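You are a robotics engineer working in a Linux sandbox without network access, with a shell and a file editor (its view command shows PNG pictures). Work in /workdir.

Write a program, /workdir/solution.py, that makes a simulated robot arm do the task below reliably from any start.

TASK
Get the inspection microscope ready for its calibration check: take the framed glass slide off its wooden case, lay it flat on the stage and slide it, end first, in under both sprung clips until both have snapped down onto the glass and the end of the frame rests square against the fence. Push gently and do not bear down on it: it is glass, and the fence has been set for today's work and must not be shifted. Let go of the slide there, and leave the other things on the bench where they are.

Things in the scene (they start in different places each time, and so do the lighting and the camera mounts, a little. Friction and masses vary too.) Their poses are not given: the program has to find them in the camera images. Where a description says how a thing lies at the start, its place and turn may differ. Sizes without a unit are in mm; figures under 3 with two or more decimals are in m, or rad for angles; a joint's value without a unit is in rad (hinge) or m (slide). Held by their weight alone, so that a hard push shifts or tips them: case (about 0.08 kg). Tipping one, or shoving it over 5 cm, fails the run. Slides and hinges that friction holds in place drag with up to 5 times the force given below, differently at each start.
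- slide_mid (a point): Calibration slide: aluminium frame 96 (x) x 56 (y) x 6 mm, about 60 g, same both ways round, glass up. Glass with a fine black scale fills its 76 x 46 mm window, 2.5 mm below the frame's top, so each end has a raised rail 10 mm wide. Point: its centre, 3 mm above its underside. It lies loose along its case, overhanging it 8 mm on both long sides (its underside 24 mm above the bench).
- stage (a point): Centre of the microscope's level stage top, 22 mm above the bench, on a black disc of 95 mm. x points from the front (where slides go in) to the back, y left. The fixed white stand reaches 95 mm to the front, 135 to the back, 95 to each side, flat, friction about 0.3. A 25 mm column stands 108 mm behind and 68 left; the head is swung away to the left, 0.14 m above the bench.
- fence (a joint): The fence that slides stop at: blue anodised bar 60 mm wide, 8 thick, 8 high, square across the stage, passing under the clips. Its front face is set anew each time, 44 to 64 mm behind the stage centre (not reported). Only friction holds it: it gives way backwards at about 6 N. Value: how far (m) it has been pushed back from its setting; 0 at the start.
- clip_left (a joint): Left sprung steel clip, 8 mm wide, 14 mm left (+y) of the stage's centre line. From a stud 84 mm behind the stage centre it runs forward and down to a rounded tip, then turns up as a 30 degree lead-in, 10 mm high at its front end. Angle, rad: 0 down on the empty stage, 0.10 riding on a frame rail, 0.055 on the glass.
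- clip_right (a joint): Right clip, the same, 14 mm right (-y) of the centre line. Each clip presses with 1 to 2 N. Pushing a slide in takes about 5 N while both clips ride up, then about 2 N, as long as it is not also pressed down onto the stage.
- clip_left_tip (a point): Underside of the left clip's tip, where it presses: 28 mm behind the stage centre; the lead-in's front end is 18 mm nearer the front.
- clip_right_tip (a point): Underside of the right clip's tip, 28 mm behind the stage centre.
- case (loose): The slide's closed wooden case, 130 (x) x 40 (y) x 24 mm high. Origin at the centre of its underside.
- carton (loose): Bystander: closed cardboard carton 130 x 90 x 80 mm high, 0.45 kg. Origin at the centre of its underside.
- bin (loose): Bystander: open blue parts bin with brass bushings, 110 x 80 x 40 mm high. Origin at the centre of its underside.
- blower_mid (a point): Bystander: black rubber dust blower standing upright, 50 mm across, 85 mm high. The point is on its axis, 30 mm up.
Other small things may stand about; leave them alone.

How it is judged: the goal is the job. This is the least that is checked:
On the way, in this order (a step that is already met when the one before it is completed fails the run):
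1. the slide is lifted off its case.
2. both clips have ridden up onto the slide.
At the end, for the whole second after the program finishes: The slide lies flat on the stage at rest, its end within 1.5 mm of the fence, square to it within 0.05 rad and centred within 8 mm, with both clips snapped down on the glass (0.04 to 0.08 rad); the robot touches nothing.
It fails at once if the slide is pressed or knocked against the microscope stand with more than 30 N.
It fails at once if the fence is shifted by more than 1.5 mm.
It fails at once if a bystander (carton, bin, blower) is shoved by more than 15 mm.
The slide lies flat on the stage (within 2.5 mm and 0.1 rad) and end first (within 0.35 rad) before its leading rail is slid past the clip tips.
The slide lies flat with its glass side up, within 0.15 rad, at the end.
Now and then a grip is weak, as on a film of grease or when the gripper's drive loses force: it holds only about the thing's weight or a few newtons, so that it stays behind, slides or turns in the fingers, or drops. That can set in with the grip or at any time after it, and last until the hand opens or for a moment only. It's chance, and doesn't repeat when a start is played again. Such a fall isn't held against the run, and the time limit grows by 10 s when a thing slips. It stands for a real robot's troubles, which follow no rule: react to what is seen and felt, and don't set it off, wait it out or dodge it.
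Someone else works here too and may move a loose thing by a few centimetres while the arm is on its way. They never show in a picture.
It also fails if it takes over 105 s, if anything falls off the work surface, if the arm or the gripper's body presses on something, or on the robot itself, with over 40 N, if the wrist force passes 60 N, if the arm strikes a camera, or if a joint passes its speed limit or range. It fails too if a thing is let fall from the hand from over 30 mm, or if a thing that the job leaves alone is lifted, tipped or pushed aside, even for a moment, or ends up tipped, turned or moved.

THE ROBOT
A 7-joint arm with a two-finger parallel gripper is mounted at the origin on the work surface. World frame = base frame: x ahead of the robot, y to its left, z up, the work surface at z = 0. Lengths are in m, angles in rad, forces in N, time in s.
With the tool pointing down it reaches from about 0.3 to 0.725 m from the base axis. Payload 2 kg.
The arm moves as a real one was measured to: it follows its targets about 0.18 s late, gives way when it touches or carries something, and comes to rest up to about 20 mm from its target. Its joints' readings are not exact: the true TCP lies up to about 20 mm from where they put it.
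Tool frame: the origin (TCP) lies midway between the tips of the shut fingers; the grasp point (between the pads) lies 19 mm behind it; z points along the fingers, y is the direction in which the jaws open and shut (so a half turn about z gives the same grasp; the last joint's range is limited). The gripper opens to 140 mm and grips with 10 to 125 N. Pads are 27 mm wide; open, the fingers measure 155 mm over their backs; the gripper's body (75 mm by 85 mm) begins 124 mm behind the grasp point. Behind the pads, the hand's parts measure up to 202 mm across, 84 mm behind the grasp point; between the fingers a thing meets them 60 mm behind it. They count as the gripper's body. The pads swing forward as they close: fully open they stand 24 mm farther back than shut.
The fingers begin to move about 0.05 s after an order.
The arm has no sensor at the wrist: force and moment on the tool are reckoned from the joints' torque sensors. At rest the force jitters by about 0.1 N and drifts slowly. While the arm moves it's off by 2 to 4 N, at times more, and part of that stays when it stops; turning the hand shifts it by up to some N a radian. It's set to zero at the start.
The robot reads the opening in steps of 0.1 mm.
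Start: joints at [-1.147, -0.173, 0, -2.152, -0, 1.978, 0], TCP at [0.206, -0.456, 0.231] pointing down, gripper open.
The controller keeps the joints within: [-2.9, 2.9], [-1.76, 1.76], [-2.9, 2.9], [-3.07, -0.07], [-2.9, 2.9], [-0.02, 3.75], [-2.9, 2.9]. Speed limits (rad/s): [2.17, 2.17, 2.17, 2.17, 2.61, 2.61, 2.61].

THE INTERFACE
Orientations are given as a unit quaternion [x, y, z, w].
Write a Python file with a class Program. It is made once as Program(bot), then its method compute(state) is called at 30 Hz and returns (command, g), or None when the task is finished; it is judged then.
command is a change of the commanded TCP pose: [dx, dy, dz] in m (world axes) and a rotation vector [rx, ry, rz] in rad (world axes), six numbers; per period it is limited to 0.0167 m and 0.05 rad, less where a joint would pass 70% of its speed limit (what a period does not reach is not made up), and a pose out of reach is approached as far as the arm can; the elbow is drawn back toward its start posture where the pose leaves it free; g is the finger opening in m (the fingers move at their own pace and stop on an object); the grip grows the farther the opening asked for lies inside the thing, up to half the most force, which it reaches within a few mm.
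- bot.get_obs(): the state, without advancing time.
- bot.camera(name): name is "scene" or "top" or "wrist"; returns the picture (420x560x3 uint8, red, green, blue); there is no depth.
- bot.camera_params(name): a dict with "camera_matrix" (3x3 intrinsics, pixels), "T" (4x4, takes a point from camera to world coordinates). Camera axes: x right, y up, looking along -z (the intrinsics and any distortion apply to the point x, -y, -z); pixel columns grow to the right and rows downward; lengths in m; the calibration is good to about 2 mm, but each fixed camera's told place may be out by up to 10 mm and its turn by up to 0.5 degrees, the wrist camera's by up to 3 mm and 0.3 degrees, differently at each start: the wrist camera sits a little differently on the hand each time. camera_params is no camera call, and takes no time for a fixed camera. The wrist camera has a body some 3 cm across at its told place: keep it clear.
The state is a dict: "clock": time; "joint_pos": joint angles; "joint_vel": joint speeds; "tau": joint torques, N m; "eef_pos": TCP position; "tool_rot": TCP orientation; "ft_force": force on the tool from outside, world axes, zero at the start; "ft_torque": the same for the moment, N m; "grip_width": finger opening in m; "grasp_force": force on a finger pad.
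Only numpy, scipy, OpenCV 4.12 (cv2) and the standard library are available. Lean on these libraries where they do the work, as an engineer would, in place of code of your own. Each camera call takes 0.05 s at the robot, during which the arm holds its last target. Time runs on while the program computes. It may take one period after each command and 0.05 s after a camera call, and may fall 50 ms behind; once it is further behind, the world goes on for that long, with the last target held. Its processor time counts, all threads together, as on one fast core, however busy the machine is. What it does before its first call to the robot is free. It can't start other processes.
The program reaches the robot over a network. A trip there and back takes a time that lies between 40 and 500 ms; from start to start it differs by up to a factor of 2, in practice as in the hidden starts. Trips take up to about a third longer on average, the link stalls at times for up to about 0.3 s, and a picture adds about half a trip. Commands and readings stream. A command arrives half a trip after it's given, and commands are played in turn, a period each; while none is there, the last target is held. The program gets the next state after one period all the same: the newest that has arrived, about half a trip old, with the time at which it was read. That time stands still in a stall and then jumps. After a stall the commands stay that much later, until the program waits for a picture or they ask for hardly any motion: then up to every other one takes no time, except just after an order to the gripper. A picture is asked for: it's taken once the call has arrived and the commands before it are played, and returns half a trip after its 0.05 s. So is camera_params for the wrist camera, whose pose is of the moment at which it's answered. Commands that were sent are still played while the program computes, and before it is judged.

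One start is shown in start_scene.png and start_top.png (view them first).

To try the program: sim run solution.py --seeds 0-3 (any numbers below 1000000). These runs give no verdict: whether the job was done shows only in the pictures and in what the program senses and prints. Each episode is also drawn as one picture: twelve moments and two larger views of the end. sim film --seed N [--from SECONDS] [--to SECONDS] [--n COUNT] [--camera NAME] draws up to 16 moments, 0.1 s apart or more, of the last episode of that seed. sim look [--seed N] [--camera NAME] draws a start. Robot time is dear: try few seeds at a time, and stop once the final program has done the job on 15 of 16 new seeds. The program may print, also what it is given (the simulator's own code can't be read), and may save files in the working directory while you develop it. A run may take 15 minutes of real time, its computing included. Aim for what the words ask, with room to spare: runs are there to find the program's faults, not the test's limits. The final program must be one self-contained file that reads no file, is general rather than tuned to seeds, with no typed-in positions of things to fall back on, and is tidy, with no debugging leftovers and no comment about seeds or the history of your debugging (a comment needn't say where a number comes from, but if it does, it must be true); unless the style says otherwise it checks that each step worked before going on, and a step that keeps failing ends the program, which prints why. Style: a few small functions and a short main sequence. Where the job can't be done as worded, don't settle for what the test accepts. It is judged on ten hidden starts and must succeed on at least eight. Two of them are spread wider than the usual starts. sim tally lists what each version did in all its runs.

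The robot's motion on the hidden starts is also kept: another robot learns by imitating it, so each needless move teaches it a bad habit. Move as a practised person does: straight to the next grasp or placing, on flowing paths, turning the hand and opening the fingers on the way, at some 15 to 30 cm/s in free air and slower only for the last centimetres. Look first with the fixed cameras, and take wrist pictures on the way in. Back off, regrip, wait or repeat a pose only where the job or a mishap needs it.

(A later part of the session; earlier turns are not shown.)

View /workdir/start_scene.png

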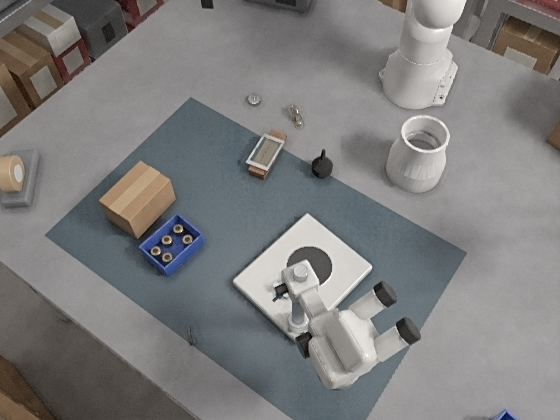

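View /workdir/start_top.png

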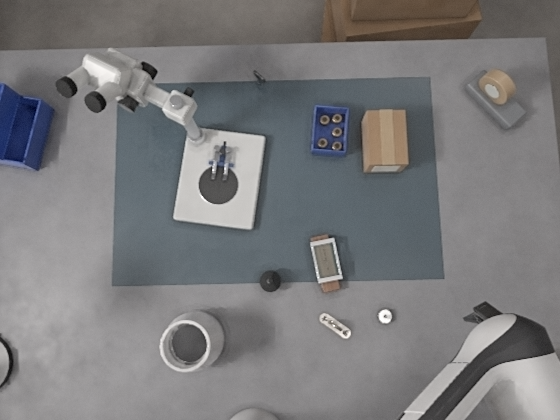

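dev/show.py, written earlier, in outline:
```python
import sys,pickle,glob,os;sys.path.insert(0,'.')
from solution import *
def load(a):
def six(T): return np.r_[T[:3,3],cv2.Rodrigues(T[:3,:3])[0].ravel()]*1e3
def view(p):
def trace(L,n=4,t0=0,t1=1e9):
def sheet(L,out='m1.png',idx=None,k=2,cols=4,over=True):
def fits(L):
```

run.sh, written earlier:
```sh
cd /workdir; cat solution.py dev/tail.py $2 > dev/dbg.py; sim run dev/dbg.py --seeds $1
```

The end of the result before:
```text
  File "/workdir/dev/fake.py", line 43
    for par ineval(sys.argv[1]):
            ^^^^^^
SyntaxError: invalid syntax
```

```bash
cd /workdir; sed -i 's/ineval/in eval/' dev/fake.py; export OMP_NUM_THREADS=1; python3 dev/fake.py "[(.5,.9,.0003,2.5,4,.6,.15),(.4,.9,.0003,2,3.5,.7,.12),(.4,.9,.0003,2,3,.7,.12),(.4,.9,.0003,2.2,4,.8,.1)]"
```

```text
(0.5, 0.9, 0.0003, 2.5, 4, 0.6, 0.15)
     pic0 [  0.0  -0.4   0.2  -0.6   0.2   0.9] [  0.5   0.9   0.5   1.8   2.1   1.6]
     pic1 [  0.3  -0.2   0.4  -0.5  -0.6   0.1] [  2.0   0.9   1.3   2.3   3.2   2.8]
 pregrasp [ -0.8  -0.2  -2.3   1.3   1.3   1.8] [  2.9   1.0   3.6   2.6   4.0   6.2]
    grasp [ -0.2  -0.2  -0.1  -0.0   0.4  -0.4] [  1.1   0.7   1.3   2.2   2.9   3.8]
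 grasp+.5 [  0.3  -0.3   0.4  -0.6  -0.4  -0.7] [  1.6   0.9   1.4   1.5   3.0   4.1]
     pic2 [  0.4   0.1   0.2   0.5  -0.6  -0.3] [  1.4   1.0   1.2   2.7   2.1   2.6]
     pic3 [  0.4   0.2   0.3   0.2  -0.7   0.2] [  1.8   0.6   1.2   1.7   3.1   0.9]
   prelay [ -0.8  -0.6  -1.9  -0.5   1.2   0.4] [  3.1   0.9   3.4   2.5   4.2   4.7]
      lay [  0.0  -0.3   0.4  -0.6  -0.4   0.3] [  1.4   0.8   1.9   2.6   4.7   2.2]
    slide [  0.3   0.1  -0.3  -0.1  -0.3  -0.2] [  1.0   0.3   0.6   1.1   1.1   1.6]
(0.4, 0.9, 0.0003, 2, 3.5, 0.7, 0.12)
     pic0 [  0.1  -0.3   0.2  -0.7   0.1   1.2] [  0.3   0.8   0.4   2.0   1.4   1.9]
     pic1 [  0.2  -0.1   0.2  -0.4  -0.2   0.1] [  1.4   0.4   0.9   1.6   2.3   2.1]
 pregrasp [ -0.6  -0.3  -1.5   1.0   1.2   1.6] [  2.2   1.1   2.5   1.9   3.6   6.2]
    grasp [ -0.3  -0.0  -0.4   0.2   0.7  -0.7] [  0.8   0.4   0.8   1.6   2.1   5.2]
 grasp+.5 [  0.2  -0.3   0.1  -0.4  -0.2  -0.4] [  1.1   0.6   0.8   1.3   2.0   3.2]
     pic2 [  0.0   0.1  -0.0   0.6   0.0  -0.2] [  0.3   0.6   0.2   2.3   0.5   2.1]
     pic3 [  0.3   0.1   0.2   0.2  -0.5  -0.0] [  1.9   0.6   1.1   2.0   2.7   2.0]
   prelay [ -0.5  -0.4  -1.2  -0.3   0.7   1.5] [  1.3   1.1   1.5   2.1   2.9   4.8]
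      lay [ -0.4  -0.3  -0.3  -0.7   0.5   0.4] [  1.0   0.6   0.7   2.7   2.0   1.9]
    slide [  0.6   0.0  -0.3  -0.3  -0.8  -0.4] [  1.4   0.4   0.4   2.0   2.8   3.2]
(0.4, 0.9, 0.0003, 2, 3, 0.7, 0.12)
     pic0 [  0.5  -0.2   0.1  -0.6  -0.1   2.3] [  0.8   0.8   0.3   1.6   1.0   3.8]
     pic1 [  0.1  -0.1   0.0  -0.3  -0.2   0.1] [  1.0   0.5   0.6   1.5   1.5   1.7]
 pregrasp [ -0.7  -0.3  -1.7   1.2   1.4   1.6] [  2.0   1.0   2.3   2.0   3.8   6.7]
    grasp [ -0.4  -0.1  -0.4   0.2   0.8  -0.7] [  0.8   0.5   0.7   2.0   2.3   5.2]
 grasp+.5 [  0.1  -0.2   0.0  -0.4   0.0  -0.4] [  1.1   0.6   0.8   1.7   2.2   3.6]
     pic2 [  0.1  -0.4  -0.7   0.3   0.5  -0.4] [  0.3   0.7   1.7   1.1   1.4   2.9]
     pic3 [  0.2   0.2   0.1   0.3  -0.4  -0.0] [  1.1   0.8   0.7   2.6   1.8   3.1]
   prelay [ -0.7  -0.4  -1.3  -0.3   1.1   1.6] [  2.7   1.2   1.8   1.9   2.5   4.9]
      lay [ -0.3  -0.3  -0.2  -0.6   0.3   0.5] [  0.9   0.7   0.3   2.8   1.2   2.1]
    slide [  0.6   0.0  -0.3  -0.2  -0.8  -0.4] [  1.4   0.4   0.3   1.9   3.0   3.4]
(0.4, 0.9, 0.0003, 2.2, 4, 0.8, 0.1)
     pic0 [  0.1  -0.3   0.1  -0.7   0.2   0.9] [  0.2   0.7   0.3   1.9   1.3   1.6]
     pic1 [  0.2  -0.0   0.2  -0.4  -0.3  -0.0] [  1.3   0.2   0.9   1.0   2.0   1.5]
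 pregrasp [ -0.4  -0.3  -1.4   0.8   1.0   1.8] [  2.4   1.0   2.2   1.9   3.1   6.2]
    grasp [ -0.3  -0.1  -0.6   0.1   0.5  -0.4] [  0.7   0.6   1.0   1.4   1.9   5.5]
 grasp+.5 [  0.2  -0.2  -0.2  -0.4  -0.1  -0.2] [  1.2   0.7   0.8   1.2   2.1   3.1]
     pic2 [  0.4   0.4   0.2   0.6  -0.6   0.0] [  2.9   1.8   1.4   3.8   2.9   1.1]
     pic3 [  0.2   0.0   0.2  -0.0  -0.5   0.2] [  1.4   0.5   1.0   1.2   2.3   1.0]
   prelay [ -0.3  -0.4  -1.2  -0.2   0.8   1.1] [  1.6   0.9   1.6   1.4   2.0   4.1]
      lay [ -0.2  -0.3  -0.5  -0.6   0.5   0.2] [  0.7   0.5   0.8   1.9   2.9   1.9]
    slide [  0.8   0.0  -0.3  -0.2  -0.7  -0.4] [  1.8   0.3   0.5   1.2   2.5   3.6]
```

```bash
cd /workdir; sed -i 's/^GAIN, COMP, WID, PA.*/GAIN, COMP, WID, PA, PB, T0, LAG = .4, .9, .0003, 2.2, 3.5, .7, .12/' solution.py
cat > dev/e1.py <<'E'
def six(T): return np.round(np.r_[T[:3,3],cv2.Rodrigues(T[:3,:3])[0].ravel()]*1e3,1)
def touch(arm):
    for i in range(150):
        if i==15: f=arm.force()[2]
        if i>15 and arm.force()[2]-f>3: break
        yield from arm.step(pose(z=-.005*DT)@arm.goal)
    arm.trim[2]=0;arm.goal=at_height(arm.goal,arm.hand[2,3]);yield from arm.hold(.5)
def job(arm):
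    np.set_printoptions(suppress=True)
    slide, stage = survey(arm)
    arm.calibrate()
    slide = facing(slide, np.arctan2(slide[1, 3], slide[0, 3]) / 2)
    def see(n,g):
        v,h=arm.look();s=track_slide(v,g);print(n,'hand',six(h)[:3],'slide',six(s),'rel',six(inv(IDEAL_GRIP)@inv(h)@s),arm.state['grip_width'],arm.state['grasp_force']);return s
    yield from arm.move(at_height(slide @ DOWN, TRAVEL_Z - .01))
    view, _ = arm.look()
    slide = facing(find_slide(view, slide), yaw(slide));print(six(slide))
    arm.opening = AJAR
    over = pose(z=.016) @ slide @ inv(IDEAL_GRIP)
    yield from arm.move(over, [pose(z=.04) @ over], .15)
    yield from arm.hold(.1)
    slide=see('pre',slide)
    yield from arm.move(slide @ inv(IDEAL_GRIP), speed=.05)
    yield from arm.hold(.5)
    slide=see('at',slide)
    for g in(.054,.052,.05,.044):
        arm.opening = g
        yield from arm.hold(.6)
        see('closed',slide)
    over=at_height(pose(.5,-.0)@DOWN,.016);over[1,3]=slide[1,3]+.11;over[0,3]=slide[0,3]+.06
    yield from arm.move(over,[at_height(arm.goal,.08),at_height(over,.07)],.15);yield from arm.hold(.2)
    see('air',arm.hand@IDEAL_GRIP)
    yield from touch(arm)
    slide=see('down',arm.hand@IDEAL_GRIP)
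    arm.opening=.064;yield from arm.hold(.6)
    slide=see('let go',slide)
    yield from arm.move(pose(z=.002)@arm.goal)
    yield from touch(arm)
    slide=see('tips',slide)
    yield from arm.move(pose(z=.08)@arm.goal);yield from arm.hold(.3)
    slide=see('high',slide)
E
sh dev/run.sh 3 dev/e1.py; python3 dev/show.py -1 5 | cut -c1-150
```

View /workdir/m1.png

```text
seed 3: ran (26.36 s, 0.11 s of it while the program computed)
  peaks (forces smoothed over 0.04 s; joint_speed as a share of its limit): {'wrist_N': 5.22, 'joint_speed': 0.28}
  printed:
    [ 452.  -325.5   32.6  -14.5   14.3  156.8]
    pre hand [ 451.5 -325.3   42.3] slide [ 451.6 -323.7   31.9  -29.5    7.6  152.7] rel [  0.5   1.7 -14.7 -19.7  -7.   -4.9] 0.07797 0.0
    at hand [ 451.5 -323.6   27.8] slide [ 452.2 -323.1   31.6  -28.9    4.7  152.9] rel [ 0.7  0.3 -0.5 -0.5 -3.6 -1.2] 0.07797 0.0
    closed hand [ 451.4 -323.8   28. ] slide [ 452.1 -323.3   31.7  -31.2    3.3  151.4] rel [ 0.7  0.3 -0.6 -1.7 -5.3 -1. ] 0.054785999999999994 20.362941026687622
    closed hand [ 451.6 -324.    28.4] slide [ 452.3 -323.5   31.9  -33.     2.3  149.8] rel [ 0.7  0.3 -0.8 -3.  -5.2 -2.2] 0.053405999999999995 40.368804931640625
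    closed hand [ 451.9 -324.    28.6] slide [ 452.7 -323.5   31.8  -32.9   -0.2  150.1] rel [ 0.8  0.3 -1.1 -2.9 -7.  -2. ] 0.052163999999999995 60.05984026344777
    closed hand [ 451.8 -323.9   28.6] slide [ 452.5 -323.4   31.9  -31.8    1.2  150. ] rel [ 0.8  0.3 -1.  -2.1 -5.6 -1.8] 0.052025999999999996 62.454465027331025
    air hand [ 510.8 -212.8   13.8] slide [ 511.6 -212.6   17.2   -1.9   -3.7   -0.1] rel [ 0.8  0.2 -0.9 -2.1 -5.8 -1.7] 0.052025999999999996 62.291863984792144
    down hand [ 512.9 -213.4    4.7] slide [ 513.7 -213.1    8.    -2.5   -7.3   -3. ] rel [ 0.8  0.2 -1.  -1.  -5.4 -2.3] 0.052025999999999996 62.66316392222507
    let go hand [ 512.6 -213.6    4.4] slide [ 513.5 -213.3    7.7  -13.4   -8.8   -1.9] rel [  0.9   0.3  -1.  -12.1  -7.4  -1.7] 0.06403199999999999 0.0
    tips hand [ 512.2 -212.9    3.1] slide [ 513.6 -213.1    7.7  -29.4   -8.2   -1.6] rel [  1.3  -0.2   0.3 -29.3  -7.8  -2.2] 0.06403199999999999 2.302820446971907
    high hand [ 514.5 -214.9   85.3] slide [ 513.7 -215.5    9.2  -28.3   -8.5   -7.2] rel [ -1.   -0.2 -80.3 -23.3  -5.   -6. ] 0.06403199999999999 0.0
    /workdir/data/run_2190975.pkl trip 0.41
seed 3 drawn, picture: /workdir/pics/film_5_3.png
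1 run
 0.00 [499.8  -0.8 228.7] e [  0.0   0.0   0.0   0.0   0.0   0.0] c [  0.0   0.1   4.4] F [  0.0   0.0   0.0] 139.9 0 move
 1.23 [498.5 -34.8 228.7] e [  0.0   0.0   0.0  -0.0  -0.0   0.0] c [  1.0   3.9   3.3] F [  0.1  -0.1  -0.0] 139.9 0 move
 1.38 [487.2 -111.2 228.7] e [ -0.0  -0.0  -0.0  -0.0   0.0  -0.0] c [  0.3   4.0   4.6] F [  0.0  -0.1  -0.1] 139.9 0 move
 1.56 [454.8 -207.6 228.4] e [  0.5   0.6  -0.2  -0.2  -0.6   8.8] c [  1.1   3.8   4.5] F [ -0.5  -1.5  -0.0] 139.9 0 move
 1.73 [406.7 -291.1 222.6] e [  1.6  -0.2   0.5  -3.5  -3.3  22.5] c [  4.3   1.7   1.6] F [ -1.4  -4.2   0.0] 139.9 0 move
 1.90 [362.2 -342.7 209.2] e [  3.6   2.6   1.5  -8.1  -4.9  24.4] c [  5.2   0.5   0.6] F [ -1.2  -1.9  -2.1] 139.9 0 move
 2.05 [327.8 -376.9 194.1] e [  0.0   0.7   5.7 -12.5  -5.5  -5.4] c [  5.2  -0.0   0.6] F [ -1.2  -2.2  -3.0] 139.9 0 move
 2.20 [308.9 -398.2 176.1] e [ -7.6  -2.6   8.4 -11.3  -3.0 -57.8] c [  5.1  -0.3   0.6] F [ -2.5   0.8  -2.6] 139.9 0 move
 2.38 [311.6 -407.5 154.1] e [-10.1  -3.4   6.0  -8.2  -3.8 -62.0] c [  4.0  -4.1   1.9] F [ -1.6  -1.9  -1.7] 139.9 0 move
 2.57 [332.7 -401.6 130.7] e [ -5.1   3.7  -0.9  -2.0  -7.0 -33.9] c [  4.2  -7.8   3.2] F [ -2.1  -0.8  -1.1] 139.9 0 move
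 2.73 [352.1 -394.6 117.6] e [ -5.1   7.1  -1.6   4.3 -10.2 -36.4] c [  4.3  -7.9   3.1] F [ -1.0  -1.4  -3.0] 139.9 0 move
 2.88 [366.8 -390.6 110.9] e [ -6.5   6.0  -0.3   5.7  -5.5 -34.2] c [  6.3  -6.1   3.1] F [ -1.1  -1.6  -0.5] 139.9 0 move
-- picture 0
 3.61 [386.7 -391.1 104.5] e [ -0.1   0.4  -0.5   3.3   0.4  -2.2] c [  5.2  -7.4   3.0] F [ -2.1  -1.6  -2.1] 139.9 0 move
 3.78 [388.3 -389.6 104.6] e [ -0.2   0.3  -0.4   3.2   0.4  -2.1] c [  1.9  -5.0   1.5] F [ -2.4  -1.7  -2.1] 139.9 0 move
 3.95 [390.3 -387.7 104.6] e [ -0.2   0.3  -0.4   3.1   0.5  -2.1] c [  0.5  -3.8   0.8] F [ -2.1  -1.4  -2.4] 113.6 0 move
 4.09 [392.1 -387.5 102.5] e [ -0.2  -0.4  -0.2   1.2  -0.2  -0.9] c [  0.5  -3.7   0.8] F [ -3.2  -0.9  -0.4] 79.3 0 move
 4.27 [393.8 -390.5  90.6] e [ -0.4  -1.4   0.7  -2.8  -1.2  -1.8] c [  0.6  -3.6   0.9] F [ -1.0  -0.6  -0.9] 78.0 0 move
 4.42 [393.9 -391.6  72.1] e [ -1.3  -0.5  -0.4  -1.7  -0.2  -1.7] c [  1.3  -2.7   0.9] F [ -3.0  -0.6  -0.7] 78.0 0 move
 4.59 [394.2 -391.8  54.9] e [ -1.4   0.1  -2.5   1.4   1.5  -1.2] c [  3.5   0.3   1.4] F [ -1.7  -1.7  -0.8] 78.0 0 hold
-- picture 1
 5.25 [395.5 -391.8  42.8] e [ -0.2   0.2  -1.5   3.7   1.0   0.9] c [  3.2  -0.1   1.3] F [ -2.2   1.2  -1.3] 78.0 0 move
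 5.43 [395.9 -391.4  42.8] e [ -0.2   0.3  -1.5   3.7   1.0   0.9] c [  1.0  -2.9   1.2] F [ -2.2   1.1  -1.3] 78.0 0 move
 5.58 [396.4 -390.9  42.8] e [ -0.2   0.2  -1.5   3.7   1.0   0.9] c [  0.7  -3.3   1.4] F [ -2.1   1.2  -1.3] 78.0 0 move
 5.75 [396.8 -391.1  42.6] e [ -0.1  -0.5  -1.0   2.1   0.8   1.0] c [  0.7  -3.2   1.5] F [ -1.5   0.9  -0.7] 78.0 0 move
 5.90 [396.9 -391.1  40.6] e [ -0.2  -1.1   1.0   1.2   0.5   0.5] c [  0.7  -3.1   1.6] F [ -1.3   0.5  -1.5] 78.0 0 move
 6.08 [397.0 -389.9  35.8] e [ -0.2  -0.5   1.2   1.0   0.2  -0.1] c [  2.9  -0.5   1.6] F [ -0.7   1.2  -1.3] 78.0 0 move
 6.24 [396.8 -389.1  31.1] e [ -0.3  -0.1   0.6   1.4   0.9  -0.3] c [  3.4   0.7   2.3] F [ -1.1   0.7  -0.0] 78.0 0 hold
 6.42 [396.7 -388.6  28.4] e [ -0.4   0.2   0.1   1.9   1.0  -0.3] c [  2.9   1.1   3.5] F [ -0.5   0.4  -0.3] 78.0 0 hold
 6.57 [396.8 -388.4  27.9] e [ -0.3   0.2   0.2   2.0   0.6   0.1] c [  2.6   1.3   4.2] F [ -0.6   0.6   0.2] 78.0 0 hold
-- picture 2
 7.22 [397.0 -388.6  27.9] e [ -0.1   0.1   0.2   0.6   1.0   1.0] c [  2.4   1.5   4.6] F [ -0.8   0.4   0.3] 78.0 0 hold
 7.32 [397.1 -388.5  27.9] e [ -0.1   0.1   0.2   0.5   1.0   1.0] c [  2.2   1.6   5.1] F [ -0.9   0.4   0.3] 78.0 0 hold
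 7.54 [397.0 -388.6  27.9] e [ -0.1   0.1   0.3   0.5   1.0   1.0] c [  2.0   1.8   5.5] F [ -0.9   0.4   0.1] 64.0 0 hold
 7.69 [397.1 -388.8  28.1] e [ -0.0  -0.1   0.5  -0.0   0.5   0.7] c [  2.0   1.8   5.5] F [ -0.8   0.8   1.3] 54.8 20 hold
-- picture 3
 8.35 [397.1 -388.8  28.1] e [ -0.0  -0.1   0.5  -0.7   1.1  -0.5] c [  2.1   1.8   5.3] F [ -0.9   0.7   2.2] 54.8 20 hold
 8.53 [397.1 -388.8  28.1] e [ -0.0  -0.1   0.5  -0.7   1.1  -0.5] c [  2.2   1.8   5.1] F [ -1.0   0.7   2.2] 54.8 20 hold
 8.70 [397.3 -388.9  28.6] e [  0.2  -0.3   0.9  -1.3   0.3  -0.8] c [  2.4   1.6   4.5] F [ -0.3   0.5  -0.8] 53.4 40 hold
-- picture 4
 8.84 [397.1 -388.8  28.4] e [  0.0  -0.1   0.7  -1.0   0.4  -1.2] c [  2.8   1.3   3.5] F [ -0.9   1.2   1.0] 53.4 40 hold
 9.51 [397.1 -388.8  28.3] e [  0.0  -0.1   0.7  -0.7   0.3  -1.1] c [  3.3   0.9   2.5] F [ -1.2   1.5   2.5] 53.4 40 hold
 9.66 [397.2 -388.9  28.6] e [  0.1  -0.2   1.0  -1.0  -0.1  -1.1] c [  3.7   0.5   1.4] F [ -0.8   1.4   0.7] 52.3 58 hold
 9.82 [397.3 -388.9  28.6] e [  0.2  -0.2   1.0  -1.2  -0.4  -1.3] c [  3.8   0.5   1.1] F [ -0.9   1.1   0.9] 52.2 60 hold
-- picture 5
10.47 [397.3 -388.9  28.6] e [  0.2  -0.2   1.0  -1.0  -0.5  -1.2] c [  3.8   0.5   1.0] F [ -1.1   1.1   2.1] 52.2 60 hold
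10.62 [397.3 -388.9  28.6] e [  0.2  -0.2   1.0  -1.0  -0.5  -1.2] c [  3.8   0.5   0.9] F [ -1.1   1.2   2.1] 52.2 60 hold
10.78 [397.3 -388.9  28.6] e [  0.2  -0.2   1.0  -1.0  -0.5  -1.2] c [  3.7   0.6   0.8] F [ -1.4   1.4   3.1] 52.0 62 hold
10.96 [397.3 -388.9  28.6] e [  0.2  -0.2   1.0  -0.8  -0.6  -1.2] c [  3.7   0.6   0.7] F [ -1.4   1.5   3.4] 52.0 62 hold
-- picture 6
11.62 [399.4 -386.7  28.6] e [  0.2  -0.2   1.0  -0.7  -0.6  -1.1] c [  1.0   2.8   6.9] F [ -1.5   1.5   4.1] 52.0 62 move
11.81 [405.4 -380.4  28.6] e [  0.2  -0.2   1.0  -0.7  -0.6  -1.1] c [  0.3   3.9   8.9] F [ -1.6   1.5   4.0] 52.0 62 move
11.95 [413.8 -371.3  28.7] e [  0.2  -0.2   1.0  -0.7  -0.8  -1.4] c [ -0.6   4.9   8.7] F [ -1.0   1.3   1.9] 52.0 62 move
12.12 [423.0 -360.6  30.9] e [  0.2  -0.1  -0.9   0.9  -0.2  -2.8] c [ -4.4   8.0   7.9] F [ -0.9   0.9  -3.2] 52.0 62 move
12.30 [435.2 -346.3  46.7] e [  2.0   1.1  -1.9   3.6   3.6  -7.2] c [  1.1   3.9   4.2] F [ -1.9  -1.8  -3.8] 52.0 62 move
12.46 [452.6 -322.3  66.1] e [  3.5   1.4  -2.4  -0.0   0.6  -9.2] c [  4.3   1.8   0.7] F [ -2.5  -2.0  -3.2] 52.0 62 move
12.64 [477.3 -284.1  76.6] e [  8.1   6.3   1.2  -4.7  -7.7  -8.4] c [  4.2   2.1   0.7] F [ -0.7  -2.2  -2.5] 52.0 62 move
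12.81 [491.7 -251.3  73.1] e [  4.2   7.1   0.6  -4.0  -3.2  -3.4] c [  3.9   2.0   0.7] F [ -2.6  -0.1   0.1] 52.0 62 move
12.94 [500.4 -232.8  65.0] e [ -0.9   0.5   3.1  -5.4  -2.4   2.6] c [  3.7   1.9   0.8] F [ -0.2  -0.8  -2.9] 52.0 62 move
13.12 [507.9 -218.8  47.4] e [ -1.0   0.3   1.7  -4.8  -2.4   2.3] c [  3.5   2.0   0.8] F [ -1.3  -1.2  -1.8] 52.0 62 move
13.28 [510.2 -214.0  30.3] e [ -1.3   0.4  -0.8  -2.9  -0.1   2.4] c [  3.3   1.8   0.9] F [ -1.2  -1.2  -3.0] 52.0 62 move
13.47 [510.6 -213.1  18.4] e [ -1.5   0.1  -3.4  -1.0   1.9   1.8] c [  2.4   1.8   2.8] F [ -1.1  -0.6  -2.7] 52.0 62 hold
-- picture 7
13.62 [510.8 -212.8  14.6] e [ -1.4   0.3  -1.4  -0.4   2.4   3.1] c [  3.1   1.4   4.6] F [ -0.2   0.1  -3.3] 52.0 62 touch
14.27 [510.8 -212.8  14.0] e [ -1.4   0.3  -2.0  -0.4   2.4   2.7] c [  8.6  -0.5   2.3] F [ -0.5   0.5  -2.5] 52.0 62 touch
14.43 [510.8 -212.8  14.0] e [ -1.4   0.3  -2.0  -0.5   2.4   2.7] c [  9.2  -0.7   2.5] F [ -0.3   0.4  -2.5] 52.0 62 touch
14.60 [510.8 -212.8  14.0] e [ -1.4   0.3  -2.0  -0.3   2.3   2.2] c [  9.7  -0.9   2.8] F [ -0.7   0.5  -2.5] 52.0 62 touch
14.76 [511.0 -212.8  14.0] e [ -1.2   0.3  -1.1  -0.3   1.8   1.1] c [  9.8  -1.0   2.9] F [ -1.1   0.7  -2.7] 52.0 62 touch
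14.92 [511.2 -212.8  14.0] e [ -1.0   0.3  -0.4  -0.4   1.3   0.3] c [  9.9  -1.0   3.0] F [ -1.2   0.4  -2.7] 52.0 62 touch
14.93 [511.2 -212.8  14.0] e [ -1.0   0.3   0.5  -0.4   1.3   0.2] c [  9.9  -1.0   3.0] F [ -1.2   0.5  -2.8] 52.0 62 touch
15.23 [511.7 -212.9  12.9] e [ -0.5   0.2   0.3  -0.5   0.9  -1.0] c [  9.2  -0.7   2.8] F [ -1.3  -0.2  -2.3] 52.0 62 touch
15.42 [511.8 -212.9  12.3] e [ -0.4   0.2   0.5  -0.4   1.1  -1.3] c [  7.8  -0.2   2.6] F [ -1.2  -0.2  -2.3] 52.0 62 touch
15.60 [511.9 -212.9  11.9] e [ -0.3   0.1   0.9  -0.4   0.8  -1.8] c [  6.2   0.5   2.2] F [ -1.2  -0.1  -2.4] 52.0 62 touch
15.78 [512.0 -213.0  11.2] e [ -0.2   0.1   1.0  -0.4   0.6  -1.9] c [  4.4   1.2   1.9] F [  0.2  -0.1  -2.1] 52.0 62 touch
15.93 [512.1 -213.0  10.3] e [ -0.1   0.1   1.0  -0.4   0.5  -1.9] c [  4.1   1.3   1.7] F [ -0.1  -0.6  -1.3] 52.0 62 touch
16.10 [512.2 -213.0   9.4] e [ -0.0   0.1   0.9  -0.3   0.5  -1.7] c [  4.1   1.3   1.7] F [ -0.1  -0.9  -2.0] 52.0 62 touch
16.25 [512.2 -213.0   8.6] e [  0.0   0.1   0.9  -0.3   0.3  -1.6] c [  4.1   1.3   1.6] F [ -0.6  -1.0  -1.3] 52.0 62 touch
16.44 [512.3 -213.0   7.6] e [  0.1   0.0   0.7  -0.3   0.2  -1.3] c [  4.0   1.3   1.5] F [ -0.7  -1.2  -1.2] 52.0 62 touch
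16.60 [512.4 -213.0   6.7] e [  0.2   0.0   0.7  -0.3   0.2  -1.1] c [  4.0   1.3   1.5] F [ -1.2  -0.8  -1.9] 52.0 62 touch
16.77 [512.4 -213.1   5.8] e [  0.2  -0.0   0.6  -0.2   0.1  -1.0] c [  4.0   1.3   1.4] F [ -1.8  -1.3  -1.9] 52.0 62 touch
16.90 [512.5 -213.1   5.1] e [  0.3  -0.0   0.8  -0.2   0.1  -0.8] c [  4.0   1.3   1.4] F [ -2.0  -0.9  -1.8] 52.0 62 touch
17.10 [512.6 -213.1   5.0] e [  0.4  -0.1   1.5  -0.5  -0.1  -0.9] c [  3.9   1.3   1.3] F [ -2.2  -0.5  -0.5] 52.0 62 touch
17.27 [512.6 -213.2   4.9] e [  0.4  -0.1   2.3  -0.6  -0.3  -0.9] c [  3.9   1.3   1.2] F [ -2.1  -0.3  -0.1] 52.0 62 touch
17.42 [512.7 -213.2   4.9] e [  0.5  -0.1   3.1  -0.8  -0.6  -0.8] c [  3.9   1.3   1.0] F [ -2.5  -0.1   0.7] 52.0 62 touch/hold
17.60 [512.8 -213.3   4.9] e [  0.6  -0.2   3.9  -1.1  -1.1  -0.8] c [  3.8   1.3   0.8] F [ -2.4  -0.0   1.1] 52.0 63 touch/hold
17.76 [512.9 -213.3   4.9] e [  0.7  -0.3   4.7  -1.4  -1.5  -0.8] c [  3.7   1.3   0.7] F [ -2.4   0.2   1.8] 52.0 63 touch/hold
-- picture 8
17.93 [513.0 -213.4   4.9] e [  0.8  -0.3  -0.1  -1.7  -2.0  -0.7] c [  2.9   1.6   0.8] F [ -2.3   0.5   2.5] 52.0 63 hold
18.52 [513.1 -213.4   4.8] e [  0.9  -0.3  -0.1  -1.6  -2.1  -0.6] c [ -1.1   3.2   2.2] F [ -2.3   0.3   3.2] 52.0 63 hold
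18.64 [513.1 -213.4   4.8] e [  0.9  -0.3  -0.1  -1.6  -2.1  -0.6] c [ -4.4   4.5   3.5] F [ -2.3   0.2   3.2] 52.0 63 hold
18.87 [512.8 -213.3   4.5] e [  0.6  -0.3  -0.5  -0.9  -1.7  -0.1] c [ -4.9   4.6   4.7] F [ -1.4  -0.0  -0.8] 64.0 0 hold
-- picture 9
19.48 [512.7 -213.5   4.4] e [  0.5  -0.4  -0.5  -1.4  -1.4   0.1] c [ -5.8   5.0   7.8] F [ -1.4  -0.3  -0.8] 64.0 0 move
19.61 [512.7 -213.5   4.4] e [  0.5  -0.4  -0.5  -1.4  -1.4   0.1] c [ -4.3   4.4   8.4] F [ -1.5  -0.3  -0.8] 64.0 0 move
19.77 [512.7 -213.5   4.4] e [  0.5  -0.4  -0.5  -1.4  -1.4   0.1] c [ -2.8   3.8   8.6] F [ -1.4  -0.3  -0.7] 64.0 0 move
19.93 [512.7 -213.5   4.4] e [  0.5  -0.5  -0.7  -1.5  -1.4   0.1] c [ -2.1   3.6   8.8] F [ -1.3  -0.1  -0.6] 64.0 0 move
20.12 [512.7 -213.5   4.4] e [  0.5  -0.5  -1.5  -1.5  -1.4   0.0] c [  0.6   2.5   6.6] F [ -1.4  -0.1  -0.6] 64.0 0 touch
20.30 [512.7 -213.5   4.5] e [  0.5  -0.5  -2.2  -1.5  -1.5  -0.0] c [  6.6   0.2   1.5] F [ -1.6  -0.1  -0.7] 64.0 0 touch
20.46 [512.8 -213.6   4.7] e [  0.6  -0.5  -2.2  -1.6  -1.9  -0.0] c [  5.6   0.7   1.6] F [ -1.6   0.2  -1.3] 64.0 0 touch
20.64 [512.9 -213.4   4.8] e [  0.7  -0.4  -1.8  -1.0  -2.1  -0.0] c [  4.6   1.1   1.6] F [ -1.5   0.1  -1.1] 64.0 0 touch
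20.79 [512.9 -213.3   4.8] e [  0.7  -0.2  -1.0  -0.4  -2.4   0.0] c [  3.5   1.5   1.6] F [ -1.7  -0.1  -1.2] 64.0 0 touch
20.96 [513.0 -213.2   4.8] e [  0.8  -0.2  -0.2  -0.2  -2.5   0.0] c [  2.9   1.8   1.6] F [ -1.7   0.1  -1.1] 64.0 0 touch
21.14 [512.9 -213.2   4.7] e [  0.7  -0.1   0.6  -0.1  -2.4   0.1] c [  2.9   1.8   1.6] F [ -1.7   0.1  -1.0] 64.0 0 touch
21.31 [512.7 -213.1   4.2] e [  0.5  -0.0   1.0   0.2  -1.6   0.1] c [  2.8   1.8   1.5] F [ -1.6  -0.2  -0.6] 64.0 0 touch
21.48 [512.3 -212.9   3.5] e [  0.1   0.2   1.0   0.6  -0.3   0.1] c [  2.8   1.8   1.4] F [ -1.2  -0.7  -0.7] 64.0 0 touch
21.63 [512.2 -212.9   3.3] e [  0.0   0.2   1.7   0.6  -0.2   0.1] c [  2.8   1.8   1.3] F [ -1.5  -0.6   0.9] 64.0 1 touch
21.79 [512.2 -212.9   3.3] e [  0.0   0.2   2.5   0.6  -0.1   0.2] c [  2.8   1.8   1.1] F [ -1.3  -0.5   1.1] 64.0 1 touch
21.97 [512.2 -212.9   3.2] e [  0.0   0.2   3.3   0.5  -0.1   0.2] c [  2.8   1.7   1.0] F [ -1.3  -0.5   1.3] 64.0 1 touch
22.15 [512.2 -212.9   3.2] e [  0.0   0.2   4.1   0.4  -0.1   0.3] c [  2.8   1.7   0.8] F [ -1.5  -0.4   2.1] 64.0 1 touch
22.28 [512.2 -212.9   3.2] e [ -0.0   0.2   4.9   0.3  -0.2   0.3] c [  2.8   1.7   0.9] F [ -1.7  -0.2   2.8] 64.0 2 touch/hold
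22.48 [512.2 -212.9   3.1] e [  0.0   0.2   5.7   0.1  -0.2   0.4] c [  2.8   1.7   0.7] F [ -2.1   0.0   3.8] 64.0 2 touch/hold
22.64 [512.2 -212.9   3.1] e [ -0.0   0.1   6.5   0.1  -0.2   0.4] c [  2.9   1.6   0.5] F [ -2.2  -0.0   4.1] 64.0 2 touch/hold
-- picture 10
23.25 [512.2 -212.9   3.1] e [ -0.0   0.1  -0.1  -0.1  -0.2   0.5] c [ -0.2   2.8   6.7] F [ -2.1   0.1   4.2] 64.0 2 move
23.41 [512.2 -212.9   3.1] e [ -0.0   0.1  -0.1  -0.1  -0.2   0.5] c [ -1.2   3.1   8.8] F [ -2.1   0.1   4.2] 64.0 2 move
23.57 [512.2 -212.9   3.2] e [  0.0   0.1   0.0  -0.1  -0.3   0.5] c [ -1.2   3.1   8.8] F [ -1.8  -0.1   2.0] 64.0 1 move
23.75 [512.8 -213.4   6.9] e [  0.6  -0.3  -6.7  -0.2   0.4   0.2] c [ -1.2   3.1   8.9] F [ -1.8   0.1  -2.2] 64.0 0 move
23.88 [513.4 -214.2  20.1] e [  1.2  -1.1 -17.2   0.9   5.1  -0.2] c [ -1.3   3.2   9.1] F [ -1.9  -0.9  -2.2] 64.0 0 move
24.08 [515.5 -215.6  54.6] e [  3.3  -2.6  -6.4  -1.9   3.1  -0.2] c [ -1.6   3.6   9.2] F [ -0.2  -0.6  -2.2] 64.0 0 move
24.21 [515.5 -215.6  71.6] e [  3.3  -2.5  -4.9  -3.9  -0.1  -0.2] c [ -1.3   3.6   8.7] F [ -2.1  -0.2  -1.4] 64.0 0 hold
-1 82 [ -1.7   0.8  -4.8  -0.7  -0.1  -0.8] 0.87 d [ -1.7   0.8  -4.8  -0.7  -0.1  -0.8]
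0 258 [452.0 -325.5  32.6 -14.5  14.3 156.8] 1.00 d [ -0.2   0.5   5.6 -13.2  15.5 -17.7]
0 258 [452.0 -325.5  32.7 -14.7  14.4 156.6] 1.00 d [  0.4   0.7   5.7 -14.1  15.0  69.4]
1 258 [451.6 -323.7  31.9 -29.5   7.6 152.7] 0.89 d [ -0.1   1.9  -0.7 -15.5  -5.5  -4.3]
2 258 [452.2 -323.1  31.6 -28.9   4.7 152.9] 0.91 d [  0.7   0.5  -0.3   0.4  -2.9   0.1]
3 258 [452.1 -323.3  31.7 -31.2   3.3 151.4] 0.82 d [ -0.1  -0.3   0.1  -2.4  -1.2  -1.5]
4 258 [452.3 -323.5  31.9 -33.0   2.3 149.8] 0.81 d [  0.1  -0.4   0.2  -4.3  -2.0  -3.1]
5 258 [452.7 -323.5  31.8 -32.9  -0.2 150.1] 0.82 d [  0.4  -0.5   0.2  -4.3  -4.6  -2.8]
6 258 [452.5 -323.4  31.9 -31.8   1.2 150.0] 0.81 d [  0.2  -0.4   0.3  -3.1  -3.2  -2.9]
7 258 [511.6 -212.6  17.2  -1.9  -3.7  -0.1] 0.86 d [  0.8   0.2  -1.7  -1.5  -6.1  -3.2]
8 258 [513.7 -213.1   8.0  -2.5  -7.3  -3.0] 0.79 d [  0.6   0.2  -1.2  -0.8  -5.3  -2.3]
9 258 [513.5 -213.3   7.7 -13.4  -8.8  -1.9] 0.85 d [ -0.2  -0.1  -0.3 -10.9  -1.6   1.2]
10 258 [513.6 -213.1   7.7 -29.4  -8.2  -1.6] 0.84 d [  0.1   0.2   0.0 -16.0   0.7   0.3]
11 258 [513.7 -215.5   9.2 -28.3  -8.5  -7.2] 0.91 d [  0.1  -2.4   1.4   1.1  -0.3  -5.5]
```

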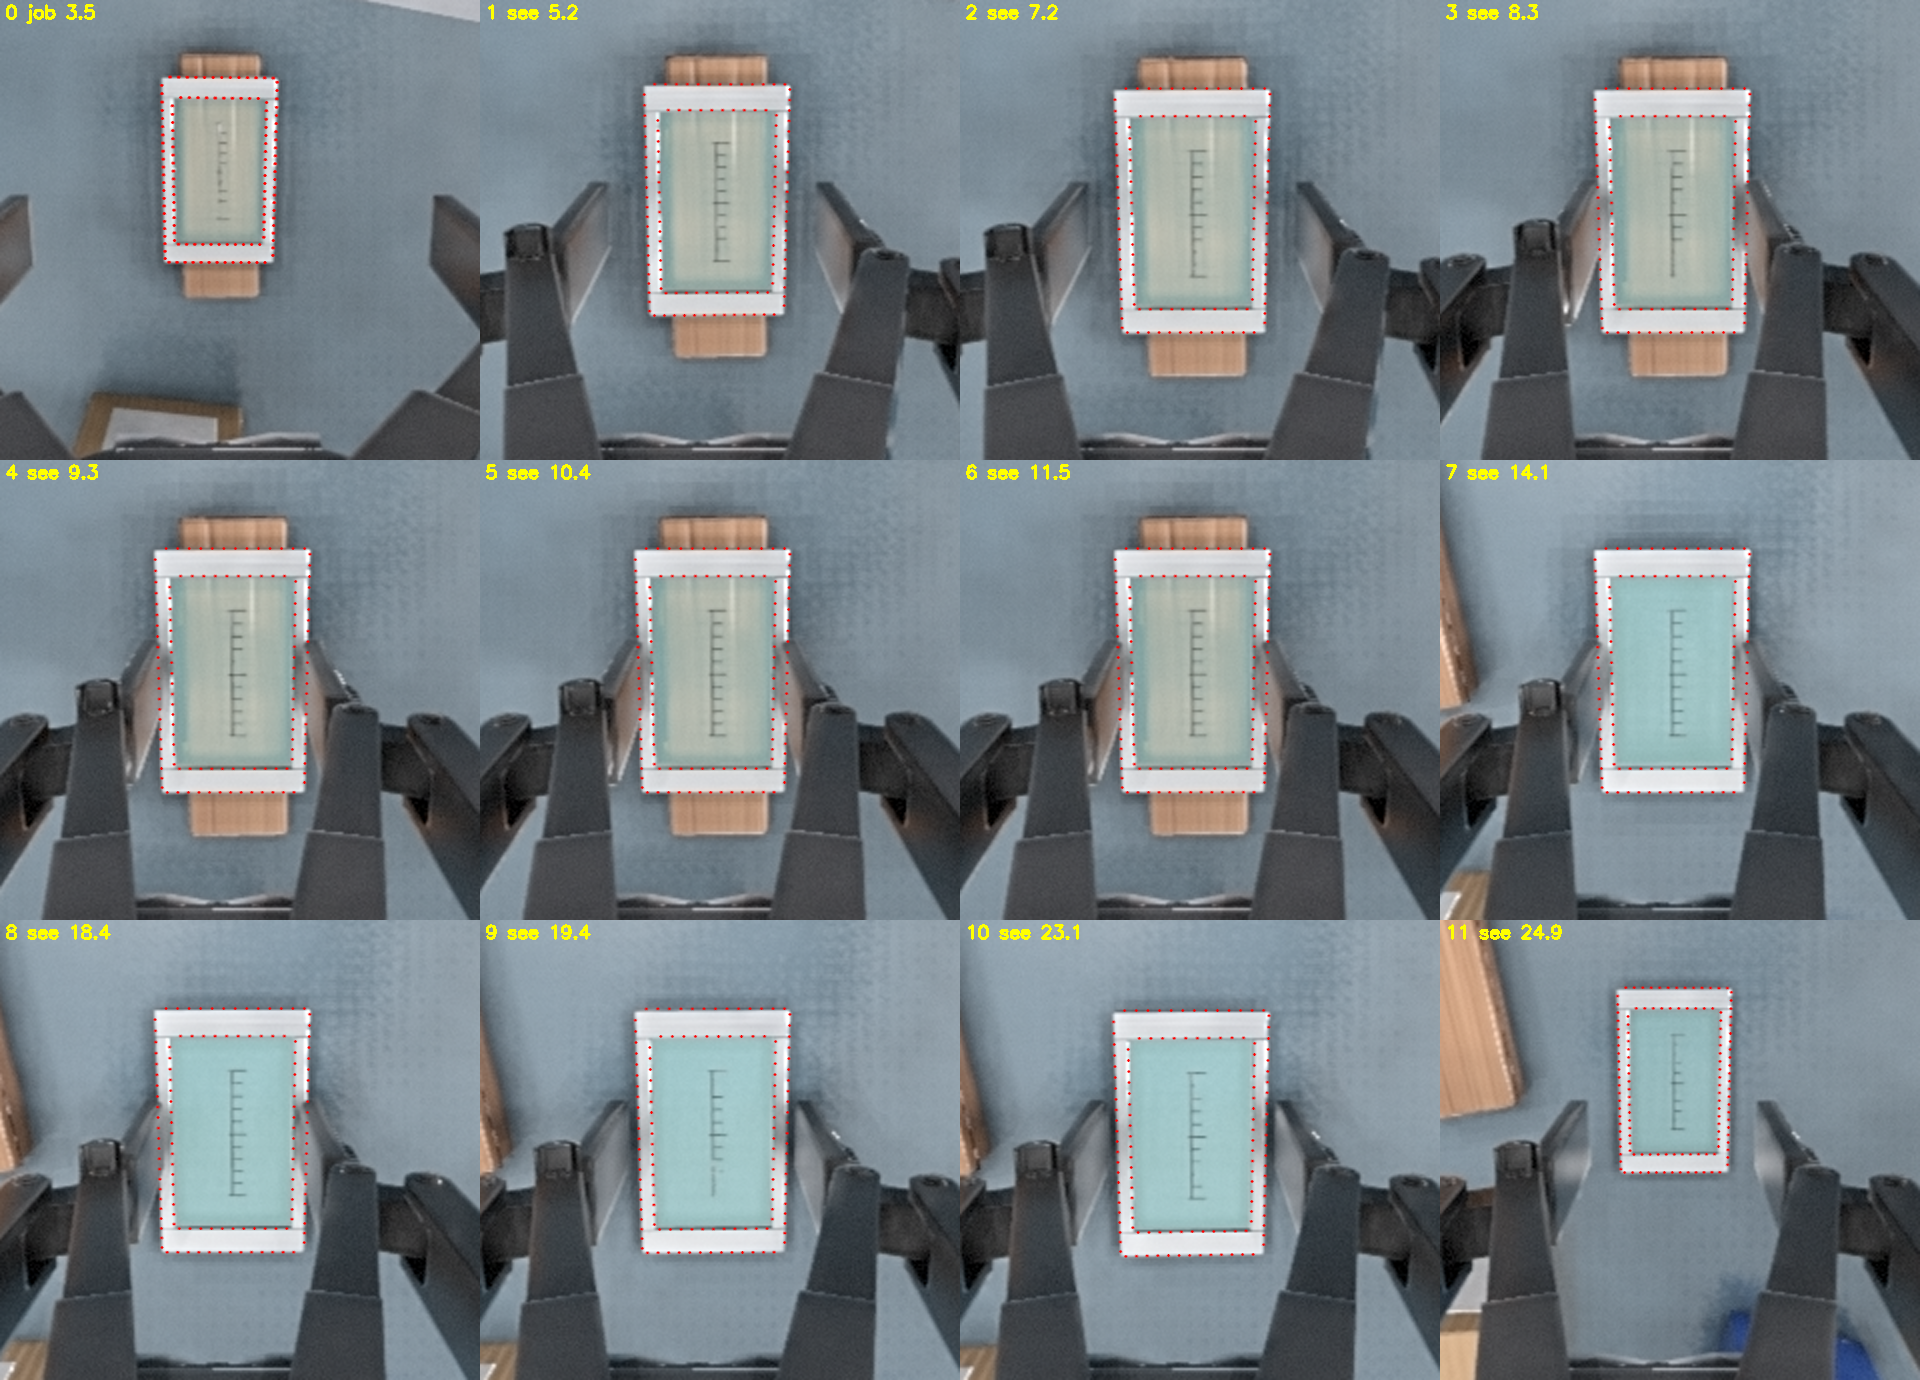

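```bash
cd /workdir; cat > dev/a7.py <<'E'
from show import *
def rp(T): return np.array([T[2,1],-T[2,0]])*1e3
lev=lambda T:pose(*T[:3,3],(0,0,yaw(T)))
for run in(2185186,2190975):
    L=load(run);done=set()
    for j,n,g,T,q in L['fits']:
        for E,nm in((SLIDE_EDGES,'slide'),(STAGE_EDGES,'stage')):
            if n==len(E) and (j,n) not in done:
                done.add((j,n));v=view(L['pics'][j]);T,q=fit(v,E,lev(T),[.01]*3+[.1,.1,.05],(3,1.5,1.5));print(run,j,nm,six(T)[[0,1,2,5]],rp(T),'%.2f'%q,resid(v,T,E))
log,pics=pickle.load(open('data/p1.pkl','rb'))
d=pickle.load(open(sorted(glob.glob('data/p0*'))[0],'rb'));K=d['wrist_p']['camera_matrix'];M=inv(hand_pose(d['st']))@d['wrist_p']['T']
T,q=fit(View(d['wrist'],K,M),pad_edges(.1399),np.eye(4),[.004]*3+[.003]*3,(8,3,1.5));M=inv(T)@M
for i in(3,5,7,8,9,10):
    n,im,a,b,k=pics[i];E=SLIDE_EDGES if i<6 else STAGE_EDGES
    v=view(dict(img=im,K=K,hand=hand_pose(b),mount=M,st=b));S,q=fit(v,E,pose(.488,.147,.026,(0,0,.262)) if i>6 else pose(.4847,-.288,.032,(0,0,-.04)),[.01]*3+[.1,.1,.05],(3,1.5,1.5));print(i,six(S)[[0,1,2,5]],rp(S),resid(v,S,E))
print('tip heights at contact',apply(inv(S)@hand_pose(b),np.array([[x,y,tip_z(.056)] for x in(-.0135,.0135) for y in(-.035,.035)]))[:,2]*1e3)
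p=load(2190975)['pics'][10];v=view(p);S,q=fit(v,SLIDE_EDGES,pose(.5136,-.2131,.0077),[.01]*3+[.1,.1,.05],(3,1.5,1.5))
print(apply(inv(S)@p['hand'],np.array([[x,y,tip_z(.064)] for x in(-.0135,.0135) for y in(-.039,.039)]))[:,2]*1e3+3)
E
python3 dev/a7.py
```

```text
2185186 0 slide [582.6 -241.3  32.0 -218.6] [-24.3  -0.5] 1.00  0.13(105)  0.27( 82) -0.02(120) -0.11( 99)  0.12(124)  0.34( 76) -0.17(122) -0.04( 67)
2185186 1 slide [580.1 -240.7  30.9 -219.0] [-29.3  -4.8] 0.99 -0.02( 90)  0.06( 67)  0.00(123) -0.12(107)  0.07(124)  0.21( 68) -0.23(115) -0.02( 61)
2185186 2 stage [605.8 164.1  24.3 -300.9] [ -0.6 -15.0] 0.77  0.86( 86)  0.05(114) -0.00( 97)  0.01( 75)
2185186 3 stage [603.4 163.9  25.7 -301.3] [-11.2 -20.0] 0.91  0.59( 91)  0.02(114)  0.03( 94)  0.01( 78)
2185186 5 stage [604.0 163.6  26.5 -302.0] [-12.9 -23.4] 0.93 -0.03(109)  0.03(112)  0.03( 88) -0.06( 78)
2190975 0 slide [451.9 -325.5  33.1 155.2] [-27.4  22.4] 1.00  0.13(117)  0.16( 68) -0.04(115) -0.03( 81)  0.14(102)  0.41( 80) -0.28(127) -0.04( 45)
2190975 1 slide [451.6 -323.7  31.8 151.7] [-48.0   8.0] 0.90 -0.06(104) -0.02( 37) -0.01( 94) -0.50( 92)  0.16( 97)  0.60( 97) -0.93(129) -0.03( 58)
2190975 2 slide [452.2 -323.1  31.6 152.8] [-28.4   6.6] 0.90 -0.00(114) -0.21( 40) -0.02( 97) -0.54(117)  0.06(103)  0.54( 89) -0.78(134) -0.01( 57)
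2190975 3 slide [452.1 -323.3  31.7 151.3] [-31.3   5.6] 0.82  0.05(114)  0.22( 43) -0.02( 97) -0.52(119)  0.08(102)  0.54( 84) -0.78(133) -0.01( 57)
2190975 4 slide [452.3 -323.5  31.9 149.8] [-34.3   4.7] 0.82 -0.02(112)  0.01( 45) -0.02(109) -0.58(126)  0.18(102)  0.55( 80) -0.77(136) -0.01( 59)
2190975 5 slide [452.7 -323.5  31.7 150.1] [-34.0   0.8] 0.82 -0.05(113)  0.06( 44) -0.01(108) -0.53( 98)  0.16(103)  0.47( 73) -0.74(134) -0.02( 56)
2190975 6 slide [452.5 -323.4  31.9 150.0] [-32.5   3.0] 0.81 -0.10(118)  0.10( 42) -0.00(107) -0.49( 97)  0.13(103)  0.47( 75) -0.76(136) -0.02( 56)
2190975 7 slide [511.7 -212.6  17.0  -0.2] [ -2.4  -5.6] 0.88 -0.10(122)  0.16( 43) -0.00(110) -0.44( 99)  0.13(104)  0.52( 59) -0.67(132) -0.01( 67)
2190975 8 slide [513.7 -213.2   7.9  -2.9] [ -2.4  -8.1] 0.79 -0.08(117)  0.16( 41)  0.01(104) -0.35(120)  0.03(104)  0.52( 57) -0.73(135) -0.02( 68)
2190975 9 slide [513.5 -213.3   7.7  -2.2] [-25.0 -10.5] 0.86  0.00(106)  0.08( 40) -0.01( 98) -0.41(138)  0.05(105)  0.43( 55) -0.79(108)  0.01( 54)
2190975 10 slide [513.6 -213.1   7.7  -2.1] [-36.0  -8.0] 0.84 -0.03(100) -0.29( 39) -0.01( 97) -0.22(137)  0.03(103)  0.18( 55) -0.85(128) -0.01( 66)
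2190975 11 slide [513.7 -215.5   9.3  -6.9] [-25.6  -7.8] 0.91  0.10(101)  0.26( 59) -0.02(110) -0.08(100)  0.13(102)  0.48( 68) -0.93(104) -0.03( 70)
3 [484.5 -289.1  31.7 -41.9] [-27.9  -4.9]  0.06( 78)  0.13( 68) -0.03( 99) -0.07( 90)  0.00( 78)  0.16( 70) -0.18(101) -0.07( 62)
5 [484.7 -287.1  31.7 -42.0] [-29.2  -9.2] -0.09( 82) -0.19( 75) -0.00(108) -0.06(140) -0.03( 86)  0.00( 50) -0.37(116) -0.05( 55)
7 [489.6 146.0  26.8 255.4] [-10.7  -4.9]  1.07( 62) -0.00( 69)  0.00( 99)  0.02( 82)
8 [488.2 147.6  26.2 257.0] [ -4.8 -12.9]  1.70( 57)  0.02( 75) -0.01(104)  0.02( 93)
9 [488.1 147.7  25.8 259.1] [ -5.9 -14.4]  0.04( 69)  0.00( 66)  0.02(103)  0.14( 77)
10 [487.6 148.7  26.0 255.0] [-14.1 -16.2]  2.22( 53) -0.01( 73) -0.01(108)  0.00( 99)
tip heights at contact [  4.4   2.8   3.7   2.0]
[  3.5   0.7   3.3   0.5]
```

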